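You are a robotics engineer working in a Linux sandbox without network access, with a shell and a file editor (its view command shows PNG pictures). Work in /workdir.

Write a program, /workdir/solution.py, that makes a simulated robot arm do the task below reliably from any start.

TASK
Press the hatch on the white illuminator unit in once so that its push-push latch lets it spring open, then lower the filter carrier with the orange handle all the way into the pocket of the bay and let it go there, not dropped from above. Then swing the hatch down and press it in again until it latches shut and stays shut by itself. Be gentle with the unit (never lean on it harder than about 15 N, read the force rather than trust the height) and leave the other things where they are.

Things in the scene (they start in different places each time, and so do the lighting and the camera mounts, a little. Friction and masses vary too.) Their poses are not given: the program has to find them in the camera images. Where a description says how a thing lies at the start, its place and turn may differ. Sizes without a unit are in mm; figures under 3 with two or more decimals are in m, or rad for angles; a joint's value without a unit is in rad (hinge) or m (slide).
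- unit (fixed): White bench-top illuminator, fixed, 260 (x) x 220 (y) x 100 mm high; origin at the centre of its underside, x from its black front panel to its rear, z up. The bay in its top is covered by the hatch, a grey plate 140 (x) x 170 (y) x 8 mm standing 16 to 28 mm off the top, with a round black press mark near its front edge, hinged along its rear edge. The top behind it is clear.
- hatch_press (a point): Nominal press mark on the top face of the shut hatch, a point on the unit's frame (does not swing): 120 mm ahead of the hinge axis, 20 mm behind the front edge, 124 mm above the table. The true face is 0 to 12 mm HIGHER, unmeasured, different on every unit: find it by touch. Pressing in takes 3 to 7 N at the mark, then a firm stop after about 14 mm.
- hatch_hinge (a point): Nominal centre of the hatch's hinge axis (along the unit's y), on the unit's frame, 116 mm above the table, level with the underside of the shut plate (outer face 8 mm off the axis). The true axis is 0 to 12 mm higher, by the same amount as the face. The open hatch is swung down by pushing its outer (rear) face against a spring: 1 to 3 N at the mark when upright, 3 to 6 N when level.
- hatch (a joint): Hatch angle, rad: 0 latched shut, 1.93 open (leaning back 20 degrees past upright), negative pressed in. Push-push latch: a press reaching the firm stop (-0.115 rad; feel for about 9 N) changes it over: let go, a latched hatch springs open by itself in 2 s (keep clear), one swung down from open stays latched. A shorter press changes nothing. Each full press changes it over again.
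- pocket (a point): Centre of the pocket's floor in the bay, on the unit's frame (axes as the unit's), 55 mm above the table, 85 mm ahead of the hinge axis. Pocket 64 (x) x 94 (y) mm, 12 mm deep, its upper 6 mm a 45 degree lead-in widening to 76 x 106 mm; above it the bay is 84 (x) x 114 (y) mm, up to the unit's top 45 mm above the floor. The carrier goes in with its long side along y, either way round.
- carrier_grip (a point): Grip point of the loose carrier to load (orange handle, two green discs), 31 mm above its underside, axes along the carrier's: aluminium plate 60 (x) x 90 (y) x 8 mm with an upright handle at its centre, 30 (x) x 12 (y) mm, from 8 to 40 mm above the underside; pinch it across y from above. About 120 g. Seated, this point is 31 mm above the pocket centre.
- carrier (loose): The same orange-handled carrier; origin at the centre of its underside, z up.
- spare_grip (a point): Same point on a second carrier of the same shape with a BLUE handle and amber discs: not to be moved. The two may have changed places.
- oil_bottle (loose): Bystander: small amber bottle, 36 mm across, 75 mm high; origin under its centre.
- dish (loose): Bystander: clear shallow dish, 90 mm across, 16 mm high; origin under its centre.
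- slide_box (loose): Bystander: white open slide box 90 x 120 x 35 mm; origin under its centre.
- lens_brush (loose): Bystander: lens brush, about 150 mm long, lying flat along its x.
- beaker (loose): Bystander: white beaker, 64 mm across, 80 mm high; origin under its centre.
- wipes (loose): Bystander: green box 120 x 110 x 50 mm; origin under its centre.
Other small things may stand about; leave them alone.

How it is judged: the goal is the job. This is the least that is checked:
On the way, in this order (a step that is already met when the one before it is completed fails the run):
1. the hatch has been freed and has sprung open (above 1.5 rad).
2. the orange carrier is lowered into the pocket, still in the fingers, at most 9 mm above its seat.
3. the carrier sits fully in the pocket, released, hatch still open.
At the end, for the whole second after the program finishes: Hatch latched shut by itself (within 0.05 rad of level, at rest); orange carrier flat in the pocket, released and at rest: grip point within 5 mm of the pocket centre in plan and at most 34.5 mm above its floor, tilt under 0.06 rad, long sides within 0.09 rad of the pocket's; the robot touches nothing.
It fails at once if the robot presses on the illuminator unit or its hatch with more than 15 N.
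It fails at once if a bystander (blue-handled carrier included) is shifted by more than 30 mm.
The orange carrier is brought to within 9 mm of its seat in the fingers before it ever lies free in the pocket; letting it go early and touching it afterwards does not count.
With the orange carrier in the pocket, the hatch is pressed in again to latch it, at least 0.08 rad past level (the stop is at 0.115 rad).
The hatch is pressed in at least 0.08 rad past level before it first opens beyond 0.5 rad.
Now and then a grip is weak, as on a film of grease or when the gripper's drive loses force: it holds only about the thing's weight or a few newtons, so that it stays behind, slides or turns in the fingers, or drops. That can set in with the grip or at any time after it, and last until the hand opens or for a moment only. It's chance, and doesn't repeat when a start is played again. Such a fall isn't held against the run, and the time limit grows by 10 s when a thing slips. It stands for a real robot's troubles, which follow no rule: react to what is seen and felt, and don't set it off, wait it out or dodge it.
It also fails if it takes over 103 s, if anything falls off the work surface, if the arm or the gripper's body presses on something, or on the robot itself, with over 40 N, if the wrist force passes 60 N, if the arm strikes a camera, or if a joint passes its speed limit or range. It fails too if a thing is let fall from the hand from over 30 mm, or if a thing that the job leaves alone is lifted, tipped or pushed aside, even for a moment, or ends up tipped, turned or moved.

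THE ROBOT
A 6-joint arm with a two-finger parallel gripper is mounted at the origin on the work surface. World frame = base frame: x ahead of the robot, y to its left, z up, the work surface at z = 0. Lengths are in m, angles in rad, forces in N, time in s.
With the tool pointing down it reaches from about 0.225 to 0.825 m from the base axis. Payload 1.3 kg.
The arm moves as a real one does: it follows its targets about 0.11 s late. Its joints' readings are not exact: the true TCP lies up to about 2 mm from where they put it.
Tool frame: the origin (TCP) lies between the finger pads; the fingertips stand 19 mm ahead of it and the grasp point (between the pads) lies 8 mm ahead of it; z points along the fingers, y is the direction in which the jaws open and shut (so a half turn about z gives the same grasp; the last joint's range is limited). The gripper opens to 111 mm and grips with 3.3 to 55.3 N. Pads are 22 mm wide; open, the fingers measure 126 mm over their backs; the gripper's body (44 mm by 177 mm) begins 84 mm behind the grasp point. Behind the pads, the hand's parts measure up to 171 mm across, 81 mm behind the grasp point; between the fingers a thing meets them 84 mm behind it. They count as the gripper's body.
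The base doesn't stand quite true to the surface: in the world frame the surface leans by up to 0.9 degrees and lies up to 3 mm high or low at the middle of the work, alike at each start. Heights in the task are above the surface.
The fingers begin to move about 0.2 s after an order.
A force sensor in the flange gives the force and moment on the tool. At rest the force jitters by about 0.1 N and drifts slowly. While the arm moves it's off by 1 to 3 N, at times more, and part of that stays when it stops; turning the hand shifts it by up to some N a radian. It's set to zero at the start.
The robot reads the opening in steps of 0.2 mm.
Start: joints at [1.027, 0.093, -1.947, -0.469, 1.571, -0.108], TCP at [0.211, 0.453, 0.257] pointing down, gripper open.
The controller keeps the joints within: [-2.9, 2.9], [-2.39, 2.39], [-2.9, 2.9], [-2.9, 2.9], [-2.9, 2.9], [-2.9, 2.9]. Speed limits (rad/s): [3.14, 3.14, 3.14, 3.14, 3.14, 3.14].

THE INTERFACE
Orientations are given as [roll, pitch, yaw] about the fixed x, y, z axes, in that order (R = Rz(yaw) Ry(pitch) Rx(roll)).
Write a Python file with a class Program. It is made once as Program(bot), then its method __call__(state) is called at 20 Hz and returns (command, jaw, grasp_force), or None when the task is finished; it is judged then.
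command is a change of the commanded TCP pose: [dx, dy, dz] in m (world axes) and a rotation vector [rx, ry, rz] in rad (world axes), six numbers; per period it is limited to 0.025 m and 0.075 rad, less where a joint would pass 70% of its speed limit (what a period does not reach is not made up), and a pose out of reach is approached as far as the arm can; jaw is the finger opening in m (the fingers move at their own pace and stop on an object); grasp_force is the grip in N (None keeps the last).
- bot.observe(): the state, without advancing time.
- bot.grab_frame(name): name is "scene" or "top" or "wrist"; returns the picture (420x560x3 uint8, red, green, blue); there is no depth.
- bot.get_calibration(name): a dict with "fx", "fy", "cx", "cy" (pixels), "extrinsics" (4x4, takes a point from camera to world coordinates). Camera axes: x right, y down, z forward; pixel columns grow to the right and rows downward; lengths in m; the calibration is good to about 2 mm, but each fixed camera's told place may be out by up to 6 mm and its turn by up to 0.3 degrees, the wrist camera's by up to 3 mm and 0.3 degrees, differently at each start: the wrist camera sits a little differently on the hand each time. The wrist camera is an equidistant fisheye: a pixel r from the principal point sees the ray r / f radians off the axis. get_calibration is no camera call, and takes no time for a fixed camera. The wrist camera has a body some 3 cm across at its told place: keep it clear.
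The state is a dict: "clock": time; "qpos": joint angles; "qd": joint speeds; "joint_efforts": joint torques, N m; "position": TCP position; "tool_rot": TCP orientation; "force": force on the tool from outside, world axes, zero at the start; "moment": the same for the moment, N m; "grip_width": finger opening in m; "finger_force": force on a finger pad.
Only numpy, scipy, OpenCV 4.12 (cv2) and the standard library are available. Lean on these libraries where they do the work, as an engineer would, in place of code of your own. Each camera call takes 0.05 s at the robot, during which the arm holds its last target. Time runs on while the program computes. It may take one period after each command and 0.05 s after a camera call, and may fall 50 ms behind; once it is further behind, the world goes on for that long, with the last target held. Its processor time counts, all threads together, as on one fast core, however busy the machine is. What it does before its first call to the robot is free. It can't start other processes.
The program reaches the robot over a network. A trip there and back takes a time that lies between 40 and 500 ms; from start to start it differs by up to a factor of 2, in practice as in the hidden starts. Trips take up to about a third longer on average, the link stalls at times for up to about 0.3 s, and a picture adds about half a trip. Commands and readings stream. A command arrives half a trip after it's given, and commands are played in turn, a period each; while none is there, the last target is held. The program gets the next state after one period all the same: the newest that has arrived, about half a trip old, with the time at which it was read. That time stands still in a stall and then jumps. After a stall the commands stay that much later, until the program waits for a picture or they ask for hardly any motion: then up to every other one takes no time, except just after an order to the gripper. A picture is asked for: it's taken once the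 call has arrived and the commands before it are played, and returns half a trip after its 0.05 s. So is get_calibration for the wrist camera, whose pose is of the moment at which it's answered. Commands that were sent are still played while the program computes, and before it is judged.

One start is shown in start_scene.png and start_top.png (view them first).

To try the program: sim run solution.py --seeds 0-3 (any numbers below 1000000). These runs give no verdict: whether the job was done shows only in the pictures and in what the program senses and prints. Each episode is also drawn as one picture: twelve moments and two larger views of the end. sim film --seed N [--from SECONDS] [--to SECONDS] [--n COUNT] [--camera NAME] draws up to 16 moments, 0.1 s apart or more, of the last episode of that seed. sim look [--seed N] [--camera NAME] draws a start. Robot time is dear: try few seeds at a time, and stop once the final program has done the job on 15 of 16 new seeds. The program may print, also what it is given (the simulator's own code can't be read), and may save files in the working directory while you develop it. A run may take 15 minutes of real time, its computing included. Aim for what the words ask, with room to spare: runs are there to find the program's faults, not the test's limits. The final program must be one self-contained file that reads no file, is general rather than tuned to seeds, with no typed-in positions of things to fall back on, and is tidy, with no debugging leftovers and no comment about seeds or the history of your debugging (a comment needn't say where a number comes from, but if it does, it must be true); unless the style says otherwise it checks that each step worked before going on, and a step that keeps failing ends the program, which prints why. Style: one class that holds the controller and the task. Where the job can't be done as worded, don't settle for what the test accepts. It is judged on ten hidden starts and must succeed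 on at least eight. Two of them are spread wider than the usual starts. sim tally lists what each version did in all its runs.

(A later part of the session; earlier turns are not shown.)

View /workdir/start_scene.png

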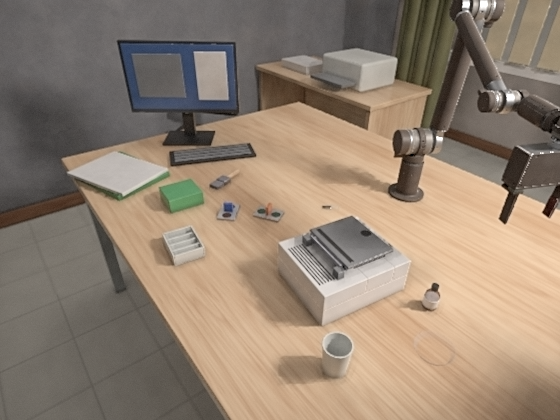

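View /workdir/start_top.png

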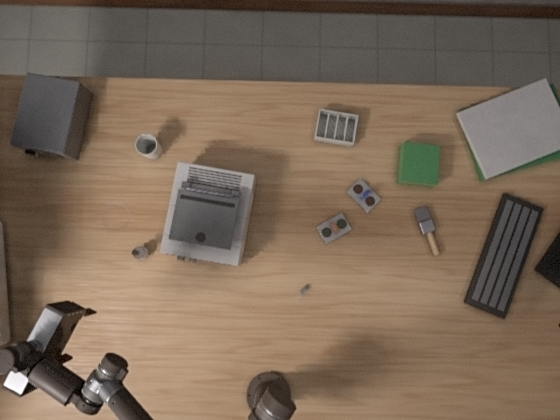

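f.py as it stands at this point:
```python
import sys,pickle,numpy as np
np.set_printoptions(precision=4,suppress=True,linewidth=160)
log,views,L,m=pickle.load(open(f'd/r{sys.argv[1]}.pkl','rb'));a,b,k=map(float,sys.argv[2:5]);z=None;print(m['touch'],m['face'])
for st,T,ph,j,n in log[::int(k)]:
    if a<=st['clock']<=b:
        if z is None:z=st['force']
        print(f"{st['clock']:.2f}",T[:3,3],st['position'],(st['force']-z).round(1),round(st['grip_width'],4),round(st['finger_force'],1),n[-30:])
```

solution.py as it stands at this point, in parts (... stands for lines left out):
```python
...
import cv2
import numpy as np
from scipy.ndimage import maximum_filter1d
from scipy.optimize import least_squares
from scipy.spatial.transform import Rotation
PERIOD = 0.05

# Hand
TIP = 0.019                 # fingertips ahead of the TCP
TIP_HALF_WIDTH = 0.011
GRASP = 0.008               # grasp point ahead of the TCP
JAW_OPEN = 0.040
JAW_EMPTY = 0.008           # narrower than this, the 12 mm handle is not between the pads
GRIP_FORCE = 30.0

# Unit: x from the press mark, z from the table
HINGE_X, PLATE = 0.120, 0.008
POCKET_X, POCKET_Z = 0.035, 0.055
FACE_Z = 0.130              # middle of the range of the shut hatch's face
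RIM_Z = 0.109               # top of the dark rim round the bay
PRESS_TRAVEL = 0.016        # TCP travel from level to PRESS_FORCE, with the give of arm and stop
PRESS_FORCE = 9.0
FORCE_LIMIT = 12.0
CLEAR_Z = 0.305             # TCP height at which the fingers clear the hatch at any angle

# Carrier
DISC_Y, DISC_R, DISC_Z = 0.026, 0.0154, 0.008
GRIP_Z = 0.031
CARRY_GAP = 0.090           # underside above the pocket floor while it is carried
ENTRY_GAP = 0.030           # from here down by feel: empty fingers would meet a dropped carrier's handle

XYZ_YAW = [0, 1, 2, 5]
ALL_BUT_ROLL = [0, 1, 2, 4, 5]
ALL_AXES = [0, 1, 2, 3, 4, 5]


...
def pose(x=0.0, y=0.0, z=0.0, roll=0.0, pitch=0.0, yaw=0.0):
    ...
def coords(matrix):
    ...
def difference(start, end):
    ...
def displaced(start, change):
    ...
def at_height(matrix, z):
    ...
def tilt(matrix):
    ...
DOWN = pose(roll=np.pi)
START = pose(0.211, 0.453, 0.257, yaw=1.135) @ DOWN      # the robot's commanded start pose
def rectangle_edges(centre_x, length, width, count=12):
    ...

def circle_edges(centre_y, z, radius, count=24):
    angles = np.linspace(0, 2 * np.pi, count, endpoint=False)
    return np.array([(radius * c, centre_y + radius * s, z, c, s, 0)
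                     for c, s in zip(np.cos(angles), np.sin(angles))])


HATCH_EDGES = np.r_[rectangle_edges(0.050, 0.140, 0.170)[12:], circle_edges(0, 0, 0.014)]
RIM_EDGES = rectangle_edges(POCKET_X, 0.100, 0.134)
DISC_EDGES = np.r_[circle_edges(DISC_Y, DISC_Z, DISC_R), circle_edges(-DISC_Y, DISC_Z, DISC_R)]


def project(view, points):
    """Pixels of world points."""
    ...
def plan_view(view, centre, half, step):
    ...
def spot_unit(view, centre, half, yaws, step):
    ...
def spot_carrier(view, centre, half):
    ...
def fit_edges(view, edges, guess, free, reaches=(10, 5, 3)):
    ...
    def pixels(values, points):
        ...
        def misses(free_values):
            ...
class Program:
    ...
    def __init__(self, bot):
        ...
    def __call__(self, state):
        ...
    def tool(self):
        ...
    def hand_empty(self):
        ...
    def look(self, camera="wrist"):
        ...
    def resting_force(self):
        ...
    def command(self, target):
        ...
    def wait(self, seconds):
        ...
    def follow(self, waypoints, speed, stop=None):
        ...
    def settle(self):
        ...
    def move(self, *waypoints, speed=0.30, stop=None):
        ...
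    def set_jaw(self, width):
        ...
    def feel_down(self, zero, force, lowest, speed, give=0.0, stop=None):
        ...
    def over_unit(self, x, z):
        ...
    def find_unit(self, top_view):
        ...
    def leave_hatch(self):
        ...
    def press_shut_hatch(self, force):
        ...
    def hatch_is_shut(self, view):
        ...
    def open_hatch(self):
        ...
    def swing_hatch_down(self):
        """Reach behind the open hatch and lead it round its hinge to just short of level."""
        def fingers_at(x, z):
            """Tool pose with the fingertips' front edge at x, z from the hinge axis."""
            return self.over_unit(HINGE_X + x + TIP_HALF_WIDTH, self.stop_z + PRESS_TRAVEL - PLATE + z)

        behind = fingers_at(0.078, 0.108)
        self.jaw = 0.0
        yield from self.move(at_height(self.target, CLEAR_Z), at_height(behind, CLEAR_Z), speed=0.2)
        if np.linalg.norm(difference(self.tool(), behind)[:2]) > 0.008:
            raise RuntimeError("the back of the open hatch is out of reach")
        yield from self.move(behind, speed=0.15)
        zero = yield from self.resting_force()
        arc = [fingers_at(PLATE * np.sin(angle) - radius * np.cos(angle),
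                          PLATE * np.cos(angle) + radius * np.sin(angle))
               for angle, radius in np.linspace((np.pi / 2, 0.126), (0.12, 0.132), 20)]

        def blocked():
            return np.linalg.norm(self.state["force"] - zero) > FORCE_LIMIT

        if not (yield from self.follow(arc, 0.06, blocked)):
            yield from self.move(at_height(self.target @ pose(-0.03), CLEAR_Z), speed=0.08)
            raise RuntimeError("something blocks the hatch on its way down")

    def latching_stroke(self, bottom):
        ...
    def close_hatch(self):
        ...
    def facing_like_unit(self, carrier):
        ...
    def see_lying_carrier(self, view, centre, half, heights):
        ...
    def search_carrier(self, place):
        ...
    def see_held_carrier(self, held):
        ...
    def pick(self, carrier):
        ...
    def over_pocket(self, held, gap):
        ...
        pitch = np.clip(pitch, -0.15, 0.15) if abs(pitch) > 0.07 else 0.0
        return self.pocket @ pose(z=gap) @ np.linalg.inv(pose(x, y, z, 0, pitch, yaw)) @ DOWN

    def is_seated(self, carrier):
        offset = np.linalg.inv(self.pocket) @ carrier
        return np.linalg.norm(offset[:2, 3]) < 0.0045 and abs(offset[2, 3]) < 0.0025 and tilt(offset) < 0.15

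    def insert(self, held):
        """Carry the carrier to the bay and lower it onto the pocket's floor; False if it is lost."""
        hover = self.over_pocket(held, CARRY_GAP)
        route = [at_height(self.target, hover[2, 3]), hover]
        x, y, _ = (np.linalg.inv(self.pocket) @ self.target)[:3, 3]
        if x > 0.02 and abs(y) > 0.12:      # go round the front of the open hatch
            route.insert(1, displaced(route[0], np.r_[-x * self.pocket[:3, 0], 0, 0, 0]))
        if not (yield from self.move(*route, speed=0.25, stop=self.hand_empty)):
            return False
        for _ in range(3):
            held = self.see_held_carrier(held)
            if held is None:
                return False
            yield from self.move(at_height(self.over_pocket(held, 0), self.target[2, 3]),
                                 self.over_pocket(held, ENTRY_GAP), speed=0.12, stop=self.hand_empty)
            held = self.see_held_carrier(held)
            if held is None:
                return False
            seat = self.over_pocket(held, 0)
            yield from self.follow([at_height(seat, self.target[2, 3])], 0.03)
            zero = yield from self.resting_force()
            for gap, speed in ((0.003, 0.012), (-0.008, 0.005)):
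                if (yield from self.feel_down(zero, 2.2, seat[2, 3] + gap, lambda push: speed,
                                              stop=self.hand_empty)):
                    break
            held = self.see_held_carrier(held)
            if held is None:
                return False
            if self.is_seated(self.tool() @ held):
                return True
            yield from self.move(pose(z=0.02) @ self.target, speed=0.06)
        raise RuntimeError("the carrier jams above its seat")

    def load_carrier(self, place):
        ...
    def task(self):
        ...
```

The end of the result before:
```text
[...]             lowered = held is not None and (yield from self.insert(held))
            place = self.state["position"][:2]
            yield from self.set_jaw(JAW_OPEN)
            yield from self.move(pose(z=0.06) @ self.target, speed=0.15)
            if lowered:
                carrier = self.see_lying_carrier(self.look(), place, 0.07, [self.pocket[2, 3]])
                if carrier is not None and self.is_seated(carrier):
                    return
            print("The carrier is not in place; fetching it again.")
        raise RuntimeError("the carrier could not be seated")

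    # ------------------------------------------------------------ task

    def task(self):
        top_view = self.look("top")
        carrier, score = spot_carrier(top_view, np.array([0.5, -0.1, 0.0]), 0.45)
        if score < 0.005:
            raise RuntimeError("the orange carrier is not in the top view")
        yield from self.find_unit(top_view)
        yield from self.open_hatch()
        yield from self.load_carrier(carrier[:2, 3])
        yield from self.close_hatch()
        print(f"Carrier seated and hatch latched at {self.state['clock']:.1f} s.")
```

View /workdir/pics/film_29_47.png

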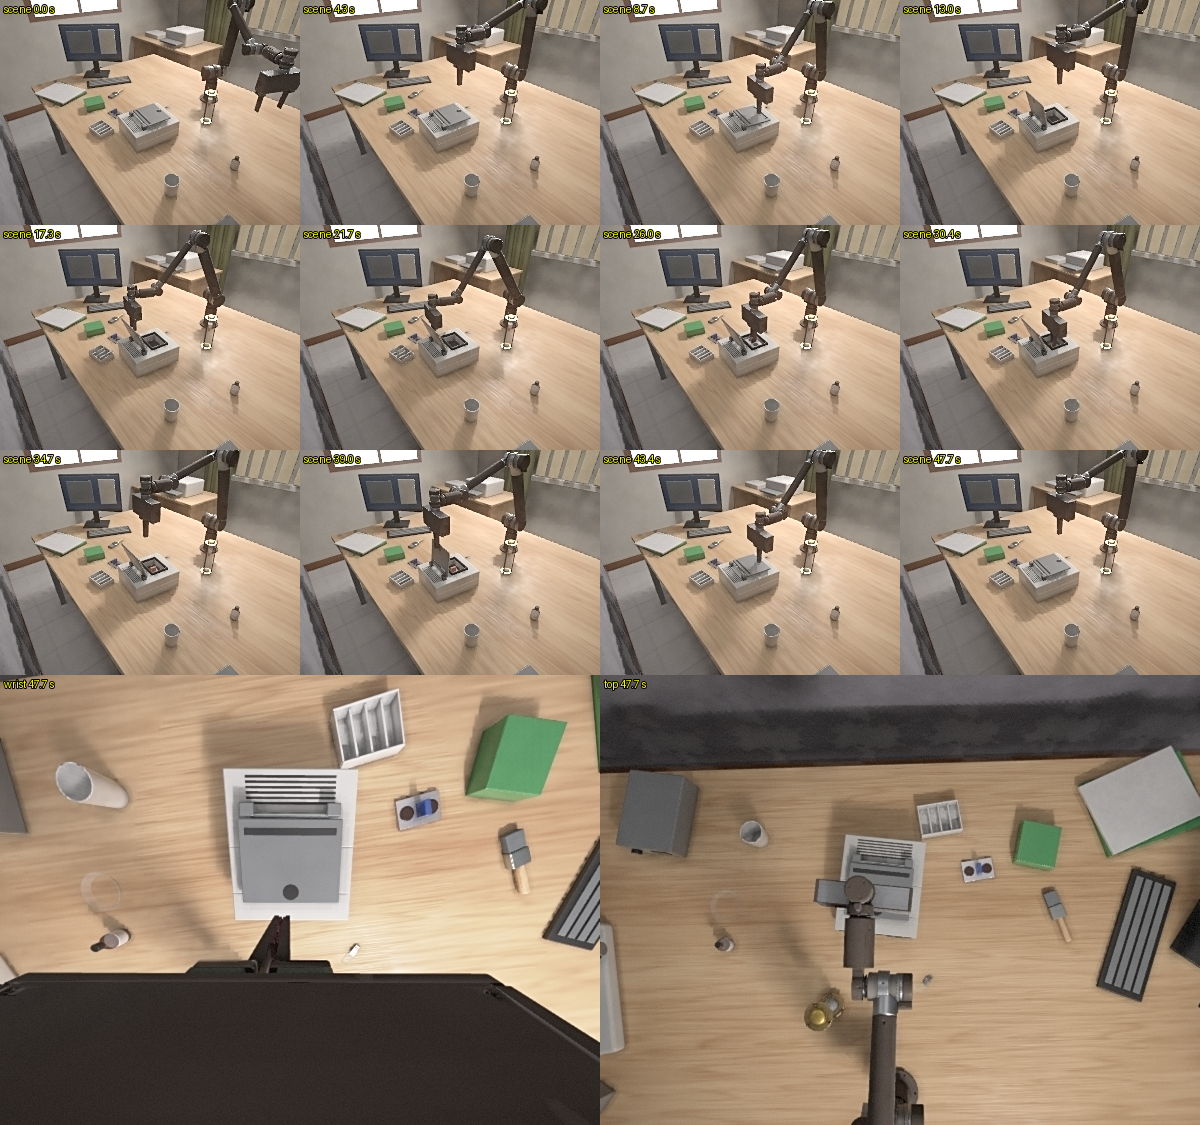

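```bash
cd /workdir; python3 - <<'E'
import pickle,numpy as np,glob
np.set_printoptions(precision=3,suppress=True,linewidth=160)
for f in sorted(glob.glob('d/r?????.pkl')):
    log,views,L,m=pickle.load(open(f,'rb'))
    S=[l[0] for l in log if 'swing' in l[2]]
    if not S: continue
    s=max(S,key=lambda s:s['qpos'][2]);print(f,m['unit'][:2,3],np.hypot(*s['position'][:2]).round(3),s['position'][2].round(3),s['qpos'])
E
```

```text
d/r37656.pkl [0.484 0.049] 0.694 0.305 [-0.027  0.51  -1.223 -0.162  1.571  0.042]
d/r38548.pkl [0.488 0.131] 0.704 0.305 [ 0.078  0.538 -1.179 -0.146  1.571  0.189]
d/r38587.pkl [0.489 0.101] 0.703 0.306 [ 0.047  0.534 -1.183 -0.146  1.572  0.118]
d/r38690.pkl [0.48  0.086] 0.692 0.305 [ 0.021  0.505 -1.23  -0.164  1.571  0.107]
d/r38693.pkl [0.452 0.072] 0.657 0.305 [-0.038  0.419 -1.365 -0.213  1.571  0.171]
d/r39996.pkl [0.482 0.134] 0.698 0.305 [ 0.078  0.522 -1.204 -0.155  1.571  0.203]
d/r40667.pkl [0.571 0.036] 0.78 0.306 [ 0.025  0.759 -0.792  0.019  1.571 -0.15 ]
d/r40736.pkl [ 0.584 -0.064] 0.794 0.306 [-0.124  0.808 -0.7    0.062  1.571 -0.215]
d/r40950.pkl [0.497 0.03 ] 0.704 0.306 [-0.071  0.537 -1.177 -0.144  1.571  0.058]
d/r41018.pkl [ 0.573 -0.03 ] 0.782 0.306 [-0.145  0.767 -0.778  0.026  1.571 -0.007]
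```

```bash
cd /workdir; python3 - <<'E'
s=open('solution.py').read()
def R(a,b):
    global s
    assert a in s,a
    s=s.replace(a,b)
R('''        def fingers_at(x, z):
            """Tool pose with the fingertips' front edge at x, z from the hinge axis."""
            return self.over_unit(HINGE_X + x + TIP_HALF_WIDTH, self.stop_z + PRESS_TRAVEL - PLATE + z)
''','''        hinge_z = self.stop_z + PRESS_TRAVEL - TIP - PLATE

        def fingers_at(x, z):
            """Tool pose with the fingertips' front edge at x, z from the hinge axis.

            Far from the base the fingers lean outwards, which keeps the wrist within reach.
            """
            edge = self.over_unit(HINGE_X + x, hinge_z + z)
            lean = np.clip(4 * (np.linalg.norm(edge[:2, 3]) - UPRIGHT_REACH), 0, 0.3)
            return edge @ pose(pitch=lean) @ pose(TIP_HALF_WIDTH, 0, -TIP)
''')
R("GRIP_FORCE = 30.0\n","GRIP_FORCE = 30.0\nUPRIGHT_REACH = 0.74        # from the base axis, with the hand upright and reach to spare\n")
R("ENTRY_GAP = 0.030           # from here down by feel: empty fingers would meet a dropped carrier's handle","ENTRY_GAP = 0.030           # lowered by feel from here; fingers stay above a dropped carrier's handle")
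R("HATCH_EDGES = np.r_","# The hatch's rear side is left out: it lies against the hinge, grey on grey.\nHATCH_EDGES = np.r_")
R('''    def insert(self, held):''','''    def insert(self, held):''')
R("        return np.linalg.norm(offset[:2, 3]) < 0.0045 and abs(offset[2, 3]) < 0.0025 and tilt(offset) < 0.15","        centred = np.linalg.norm(offset[:2, 3]) < 0.0045\n        return centred and abs(offset[2, 3]) < 0.0025 and tilt(offset) < 0.15")
open('solution.py','w').write(s)
E
cat solution.py dbg.py > dev.py; sim run dev.py --seeds 21; python3 f.py 40736 35 44 5 | cut -c1-90; sim film --seed 21 --from 36 --to 43 --n 8
```

```text
seed 21: ran (47.63 s, 0.18 s of it while the program computed)
  peaks (forces smoothed over 0.04 s; joint_speed as a share of its limit): {'wrist_N': 10.08, 'joint_speed': 0.44}
  printed:
      seat [ 1.2933  0.3221  0.9049  0.0001 -0.0112  0.0043]
      seat [ 1.2778  0.12    1.0079  0.      0.     -0.    ]
    stroke cmd 16.5 11.1(5.8) 12.7(5.9) 14.2(6.0) 15.2(7.2) 14.6(5.1) 13.3(3.0) | end 0.0 stop-face 7.8
    Carrier seated and hatch latched at 46.3 s.
    log 40736
seed 21 drawn, picture: /workdir/pics/film_30_21.png
1 run
0.13687846138969093 0
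35.10 [ 0.7353 -0.0493  0.305 ] [ 0.6847 -0.0581  0.3131] [0. 0. 0.] 0.0004 0.0 h/swing_ha
35.35 [ 0.7794 -0.0457  0.305 ] [ 0.7347 -0.0545  0.3134] [0.8 1.  0.1] 0.0004 0.0 h/swing
35.60 [ 0.789 -0.045  0.305] [ 0.7773 -0.0512  0.3136] [1.1 1.5 0.3] 0.0004 0.0 h/swing_ha
35.85 [ 0.789 -0.045  0.305] [ 0.7878 -0.0477  0.3097] [1.4 0.5 0. ] 0.0004 0.0 ng_hatch_d
36.10 [ 0.789 -0.045  0.305] [ 0.7888 -0.0453  0.3064] [0.7 0.5 0.2] 0.0004 0.0 ng_hatch_d
36.34 [ 0.789  -0.045   0.2951] [ 0.7891 -0.0447  0.3056] [0.7 0.9 0.2] 0.0004 0.0 h/swing
36.60 [ 0.789  -0.045   0.2632] [ 0.7909 -0.0449  0.299 ] [0.7 1.5 1.4] 0.0004 0.0 h/swing
36.85 [ 0.789  -0.045   0.2545] [ 0.7897 -0.0447  0.2641] [0.8 1.  0.4] 0.0004 0.0 h/swing
37.10 [ 0.789  -0.045   0.2545] [ 0.7895 -0.0447  0.256 ] [1.  0.8 0.6] 0.0004 0.0 ng_hatc
37.35 [ 0.789  -0.045   0.2545] [ 0.7893 -0.0446  0.2553] [1.  0.9 0.4] 0.0004 0.0 _hatch_
37.60 [ 0.7852 -0.0453  0.2554] [ 0.7891 -0.0445  0.2551] [0.9 0.8 0.7] 0.0004 0.0 _hatch/
37.85 [ 0.7716 -0.0466  0.2588] [ 0.7852 -0.0444  0.2499] [1.5 0.2 0.1] 0.0004 0.0 _hatch/
38.10 [ 0.7571 -0.0479  0.2624] [ 0.7718 -0.0443  0.257 ] [ 2.4  0.3 -0.8] 0.0004 0.5 _hat
38.35 [ 0.7426 -0.0492  0.266 ] [ 0.7568 -0.046   0.2625] [ 3.2  1.1 -0.3] 0.0004 0.7 _hat
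38.60 [ 0.7281 -0.0505  0.2695] [ 0.742  -0.0476  0.2661] [ 2.4  0.2 -1.9] 0.0004 0.7 _hat
38.85 [ 0.7134 -0.0519  0.2713] [ 0.7275 -0.0491  0.2697] [ 3.3  1.1 -1.4] 0.0004 0.9 _hat
39.09 [ 0.6985 -0.0532  0.2707] [ 0.7126 -0.0507  0.2711] [ 3.1  2.  -2.4] 0.0004 1.3 _hat
39.34 [ 0.6837 -0.0546  0.2684] [ 0.6982 -0.0523  0.2714] [ 3.   2.1 -2.7] 0.0004 1.3 _hat
39.60 [ 0.6694 -0.0559  0.2643] [ 0.6833 -0.0538  0.2693] [ 4.4  2.1 -1.6] 0.0004 1.4 _hat
39.85 [ 0.6556 -0.0572  0.2586] [ 0.6691 -0.0551  0.2654] [ 4.8  2.2 -1.5] 0.0004 1.5 _hat
40.10 [ 0.6426 -0.0583  0.2513] [ 0.6553 -0.0563  0.2595] [ 5.   2.2 -1.3] 0.0004 1.6 _hat
40.35 [ 0.6305 -0.0594  0.2426] [ 0.6424 -0.0574  0.2523] [ 5.2  2.4 -0.6] 0.0004 1.7 _hat
40.59 [ 0.6194 -0.0604  0.2325] [ 0.6309 -0.0584  0.244 ] [ 5.5  3.4 -0. ] 0.0004 1.7 _hat
40.85 [ 0.6097 -0.0613  0.2212] [ 0.62   -0.0593  0.2345] [5.8 3.1 0.6] 0.0004 1.8 _hatch/
41.10 [ 0.6012 -0.0621  0.2088] [ 0.6107 -0.0599  0.224 ] [6.2 4.1 1.9] 0.0004 1.9 _hatch/
41.35 [ 0.5943 -0.0627  0.1956] [ 0.6027 -0.0603  0.2124] [5.1 4.4 2.8] 0.0004 2.1 _hatch/
41.60 [ 0.5889 -0.0632  0.1816] [ 0.5959 -0.0608  0.2011] [5.3 4.  2.4] 0.0004 2.0 _hatch/
41.85 [ 0.5856 -0.0635  0.1702] [ 0.5909 -0.0614  0.1915] [4.1 3.8 3.7] 0.0004 2.2 _hatch/
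42.10 [ 0.5852 -0.0636  0.1671] [ 0.5857 -0.0616  0.1739] [1.6 4.9 4.3] 0.0004 2.3 atching
42.34 [ 0.5852 -0.0636  0.1594] [ 0.5846 -0.0631  0.1675] [-0.5  5.7  5.4] 0.0004 2.3 atch
42.60 [ 0.5852 -0.0636  0.1517] [ 0.584  -0.0639  0.1585] [-2.5  5.1  5.4] 0.0004 2.4 atch
42.84 [ 0.5852 -0.0636  0.1441] [ 0.5835 -0.0639  0.1506] [-2.5  5.   4.8] 0.0004 2.6 atch
43.10 [ 0.5852 -0.0636  0.1364] [ 0.5839 -0.0643  0.1433] [-3.4  5.1  6. ] 0.0004 2.9 atch
43.35 [ 0.5852 -0.0636  0.1574] [ 0.5839 -0.0643  0.1383] [-0.4  4.3  5.5] 0.0004 2.5 atch
43.60 [ 0.5852 -0.0636  0.1574] [ 0.5815 -0.0671  0.15  ] [ 0.8  1.1 -0. ] 0.0004 0.0 atch
43.85 [ 0.5852 -0.0636  0.1574] [ 0.5837 -0.0663  0.1552] [ 0.1  0.8 -0.3] 0.0004 0.0 atch
picture: /workdir/pics/part_1_21.png
```

```bash
cd /workdir; sim run solution.py --seeds 1000-1007
```

```text
seed 1000: ran (47.63 s, 0.18 s of it while the program computed)
  peaks (forces smoothed over 0.04 s; joint_speed as a share of its limit): {'wrist_N': 8.96, 'joint_speed': 0.3}
  printed:
    Carrier seated and hatch latched at 46.3 s.
seed 1001: ran (51.77 s, 0.21 s of it while the program computed)
  peaks (forces smoothed over 0.04 s; joint_speed as a share of its limit): {'wrist_N': 8.74, 'joint_speed': 0.49}
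  printed:
    Carrier seated and hatch latched at 50.4 s.
seed 1002: ran (50.64 s, 0.21 s of it while the program computed)
  peaks (forces smoothed over 0.04 s; joint_speed as a share of its limit): {'wrist_N': 9.16, 'joint_speed': 0.36}
  printed:
    Carrier seated and hatch latched at 49.3 s.
seed 1003: ran (48.26 s, 0.21 s of it while the program computed)
  peaks (forces smoothed over 0.04 s; joint_speed as a share of its limit): {'wrist_N': 9.38, 'joint_speed': 0.36}
  printed:
    Carrier seated and hatch latched at 46.9 s.
seed 1004: ran (58.8 s, 0.27 s of it while the program computed)
  peaks (forces smoothed over 0.04 s; joint_speed as a share of its limit): {'wrist_N': 8.81, 'joint_speed': 0.38}
  printed:
    The carrier is not in place; fetching it again.
    Carrier seated and hatch latched at 57.5 s.
seed 1005: ran (47.19 s, 0.16 s of it while the program computed)
  peaks (forces smoothed over 0.04 s; joint_speed as a share of its limit): {'wrist_N': 8.67, 'joint_speed': 0.28}
  printed:
    Carrier seated and hatch latched at 45.8 s.
seed 1006: ran (49.27 s, 0.18 s of it while the program computed)
  peaks (forces smoothed over 0.04 s; joint_speed as a share of its limit): {'wrist_N': 9.32, 'joint_speed': 0.37}
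  printed:
    Carrier seated and hatch latched at 47.9 s.
seed 1007: ran (49.88 s, 0.17 s of it while the program computed)
  peaks (forces smoothed over 0.04 s; joint_speed as a share of its limit): {'wrist_N': 9.11, 'joint_speed': 0.36}
  printed:
    Carrier seated and hatch latched at 48.5 s.
seed 1000 drawn, picture: /workdir/pics/film_38_1000.png
seed 1001 drawn, picture: /workdir/pics/film_38_1001.png
seed 1002 drawn, picture: /workdir/pics/film_38_1002.png
seed 1003 drawn, picture: /workdir/pics/film_38_1003.png
seed 1004 drawn, picture: /workdir/pics/film_38_1004.png
seed 1005 drawn, picture: /workdir/pics/film_38_1005.png
seed 1006 drawn, picture: /workdir/pics/film_38_1006.png
seed 1007 drawn, picture: /workdir/pics/film_38_1007.png
8 run
```

```bash
cd /workdir; sim run solution.py --seeds 1008-1015; sim film --seed 1004 --from 19 --to 30 --n 16 --camera wrist
```

```text
seed 1008: ran (49.72 s, 0.2 s of it while the program computed)
  peaks (forces smoothed over 0.04 s; joint_speed as a share of its limit): {'wrist_N': 8.91, 'joint_speed': 0.46}
  printed:
    Carrier seated and hatch latched at 48.4 s.
seed 1009: ran (48.78 s, 0.2 s of it while the program computed)
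  peaks (forces smoothed over 0.04 s; joint_speed as a share of its limit): {'wrist_N': 8.99, 'joint_speed': 0.31}
  printed:
    Carrier seated and hatch latched at 47.4 s.
seed 1010: ran (47.34 s, 0.2 s of it while the program computed)
  peaks (forces smoothed over 0.04 s; joint_speed as a share of its limit): {'wrist_N': 9.32, 'joint_speed': 0.3}
  printed:
    Carrier seated and hatch latched at 46.0 s.
seed 1011: ran (48.81 s, 0.18 s of it while the program computed)
  peaks (forces smoothed over 0.04 s; joint_speed as a share of its limit): {'wrist_N': 9.3, 'joint_speed': 0.37}
  printed:
    Carrier seated and hatch latched at 47.5 s.
seed 1012: ran (48.75 s, 0.13 s of it while the program computed)
  peaks (forces smoothed over 0.04 s; joint_speed as a share of its limit): {'wrist_N': 8.95, 'joint_speed': 0.37}
  printed:
    Carrier seated and hatch latched at 47.4 s.
seed 1013: ran (47.54 s, 0.17 s of it while the program computed)
  peaks (forces smoothed over 0.04 s; joint_speed as a share of its limit): {'wrist_N': 8.93, 'joint_speed': 0.51}
  printed:
    Carrier seated and hatch latched at 46.2 s.
seed 1014: ran (61.9 s, 0.26 s of it while the program computed)
  peaks (forces smoothed over 0.04 s; joint_speed as a share of its limit): {'wrist_N': 9.5, 'joint_speed': 0.39}
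  printed:
    The carrier is not in place; fetching it again.
    Carrier seated and hatch latched at 60.5 s.
seed 1015: ran (49.4 s, 0.17 s of it while the program computed)
  peaks (forces smoothed over 0.04 s; joint_speed as a share of its limit): {'wrist_N': 9.9, 'joint_speed': 0.38}
  printed:
    Carrier seated and hatch latched at 48.0 s.
seed 1008 drawn, picture: /workdir/pics/film_46_1008.png
seed 1009 drawn, picture: /workdir/pics/film_46_1009.png
seed 1010 drawn, picture: /workdir/pics/film_46_1010.png
seed 1011 drawn, picture: /workdir/pics/film_46_1011.png
seed 1012 drawn, picture: /workdir/pics/film_46_1012.png
seed 1013 drawn, picture: /workdir/pics/film_46_1013.png
seed 1014 drawn, picture: /workdir/pics/film_46_1014.png
seed 1015 drawn, picture: /workdir/pics/film_46_1015.png
8 run
picture: /workdir/pics/part_2_1004.png
```

```bash
cd /workdir; sim film --seed 1014 --from 20 --to 35 --n 16 --camera wrist; python3 - <<'E'
import subprocess,cv2,numpy as np,glob
T=[]
for s in range(1000,1016):
    p=subprocess.run(['sim','look','--seed',str(s),'--camera','top'],capture_output=True,text=True).stdout.split()[-1]
    a=cv2.imread(p);f=cv2.imread(glob.glob(f'pics/film_*_{s}.png')[0]);b=cv2.resize(f[-450:,600:],(560,420),interpolation=cv2.INTER_AREA)
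    t=np.hstack([a[100:360,90:470],b[100:360,90:470]]);cv2.putText(t,str(s),(3,20),0,.7,(0,255,255),2);T.append(t)
cv2.imwrite('m.png',np.vstack([np.hstack(T[i:i+2]) for i in range(0,16,2)]))
cv2.imwrite('m1.png',np.vstack([cv2.imread(glob.glob(f'pics/part_*_{s}.png')[0]) for s in (1004,1014)]))
E
sim tally solution.py | tail -8
```

View /workdir/m.png

View /workdir/m1.png

```text
picture: /workdir/pics/part_3_1014.png
version 12, dev.py: 1 runs, on seeds 1; peak wrist force 17 N, highest fall 0 mm, largest shift of a thing to be left alone 0 mm
version 13, dev.py: 1 runs, on seeds 1; peak wrist force 13 N, highest fall 0 mm, largest shift of a thing to be left alone 0 mm
version 14, dev.py: 4 runs, on seeds 2-5; peak wrist force 9 N, highest fall 0 mm, largest shift of a thing to be left alone 0 mm
version 15, dev.py: 2 runs, on seeds 6-7; peak wrist force 10 N, highest fall 119 mm, largest shift of a thing to be left alone 0 mm
version 16, dev.py: 3 runs, on seeds 8-10; peak wrist force 11 N, highest fall 46 mm, largest shift of a thing to be left alone 0 mm
version 17, dev.py: 6 runs, on seeds 9,14,21,47,51,57; peak wrist force 10 N, highest fall 0 mm, largest shift of a thing to be left alone 0 mm
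version 18, dev.py: 1 runs, on seeds 21; peak wrist force 10 N, highest fall 0 mm, largest shift of a thing to be left alone 0 mm
version 19, solution.py as it stands: 16 runs, on seeds 1000-1015; peak wrist force 10 N, highest fall 0 mm, largest shift of a thing to be left alone 0 mm
```

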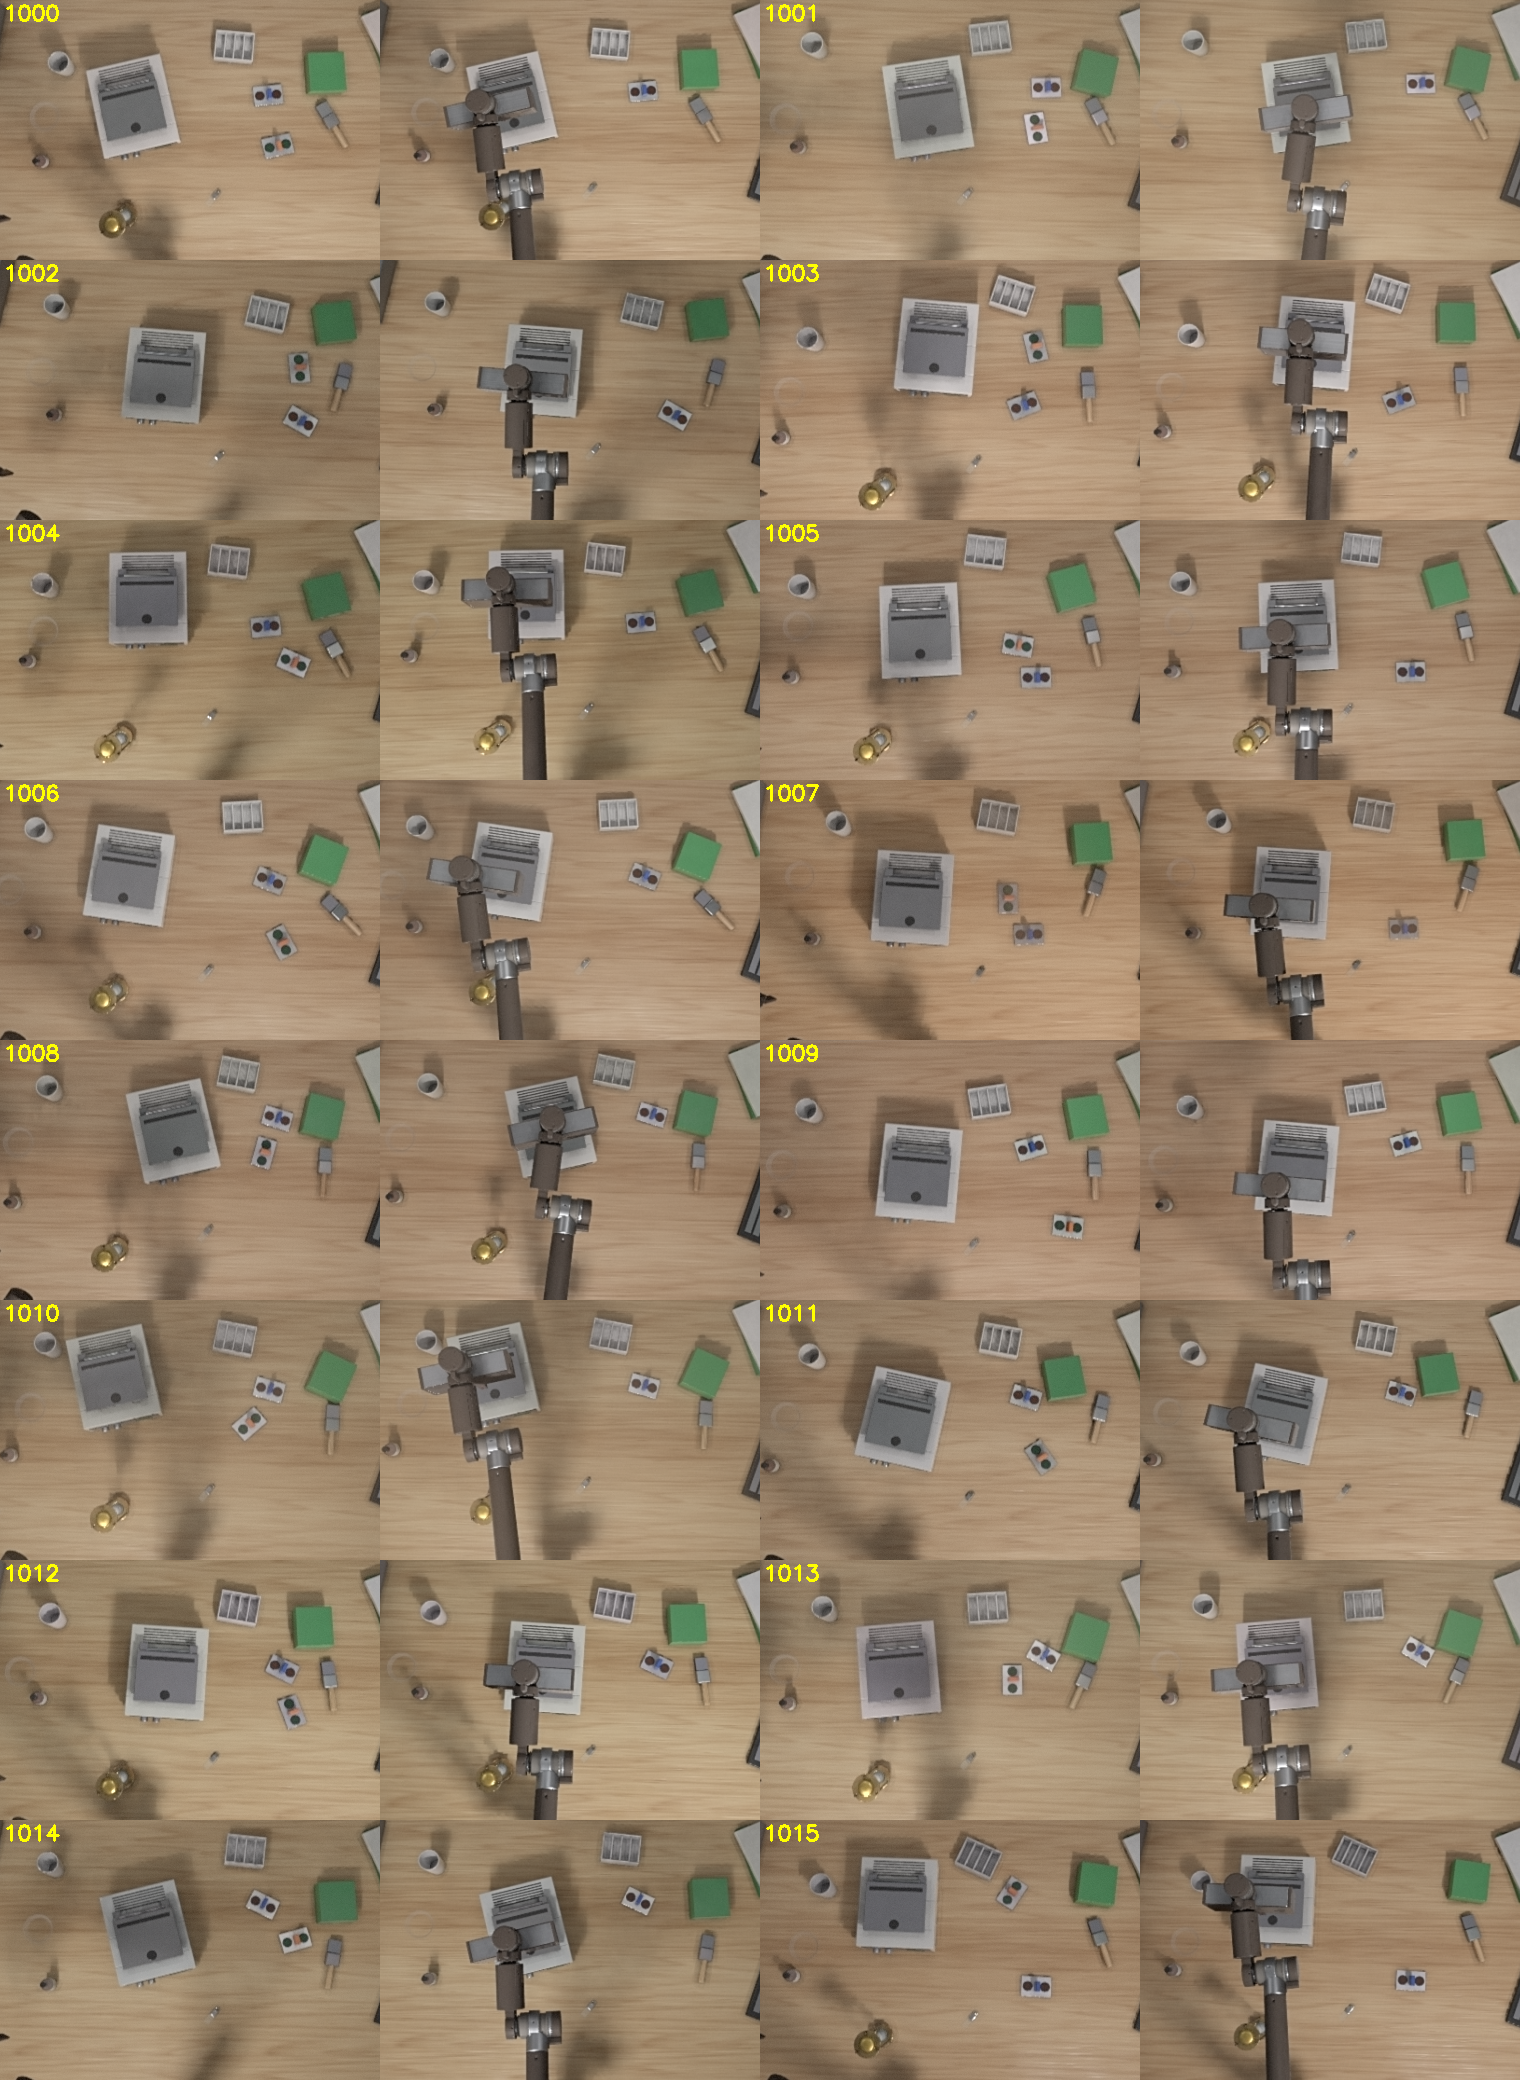

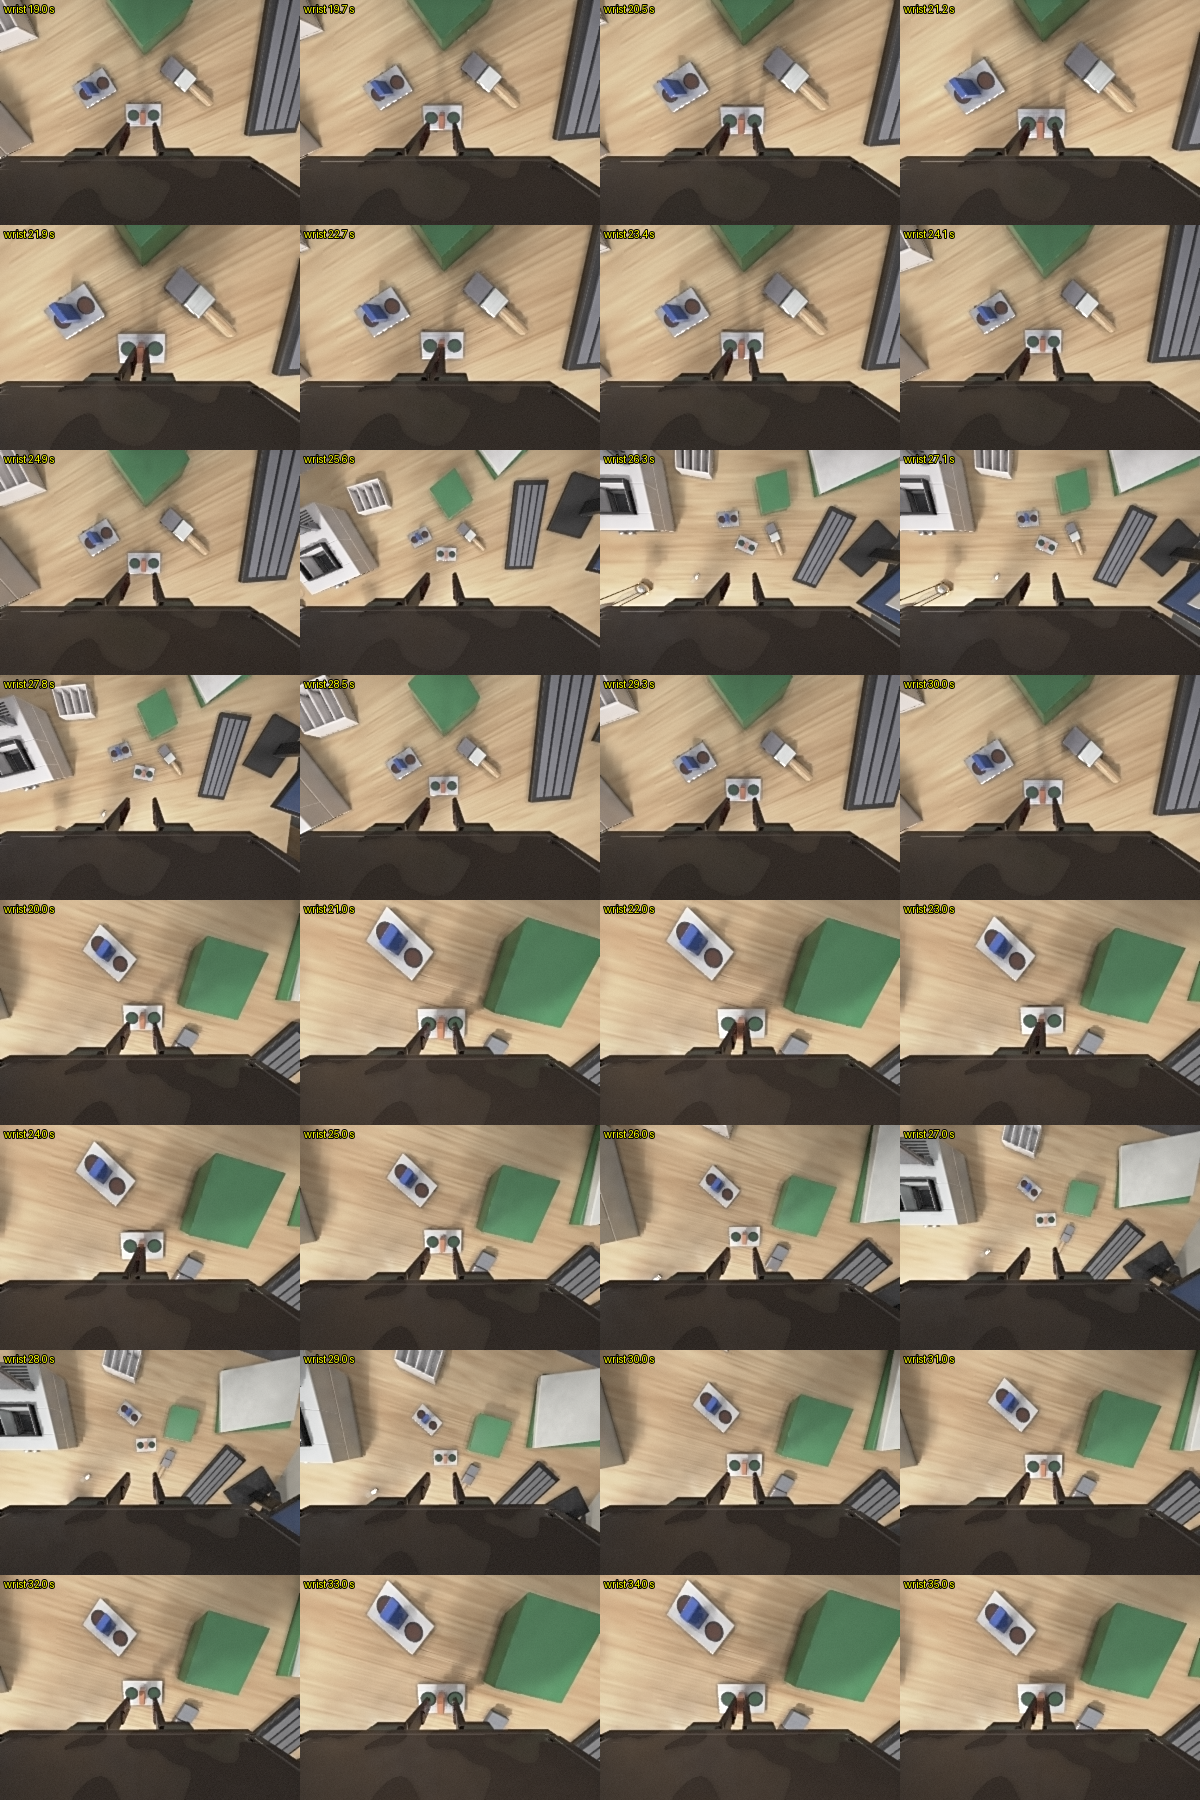

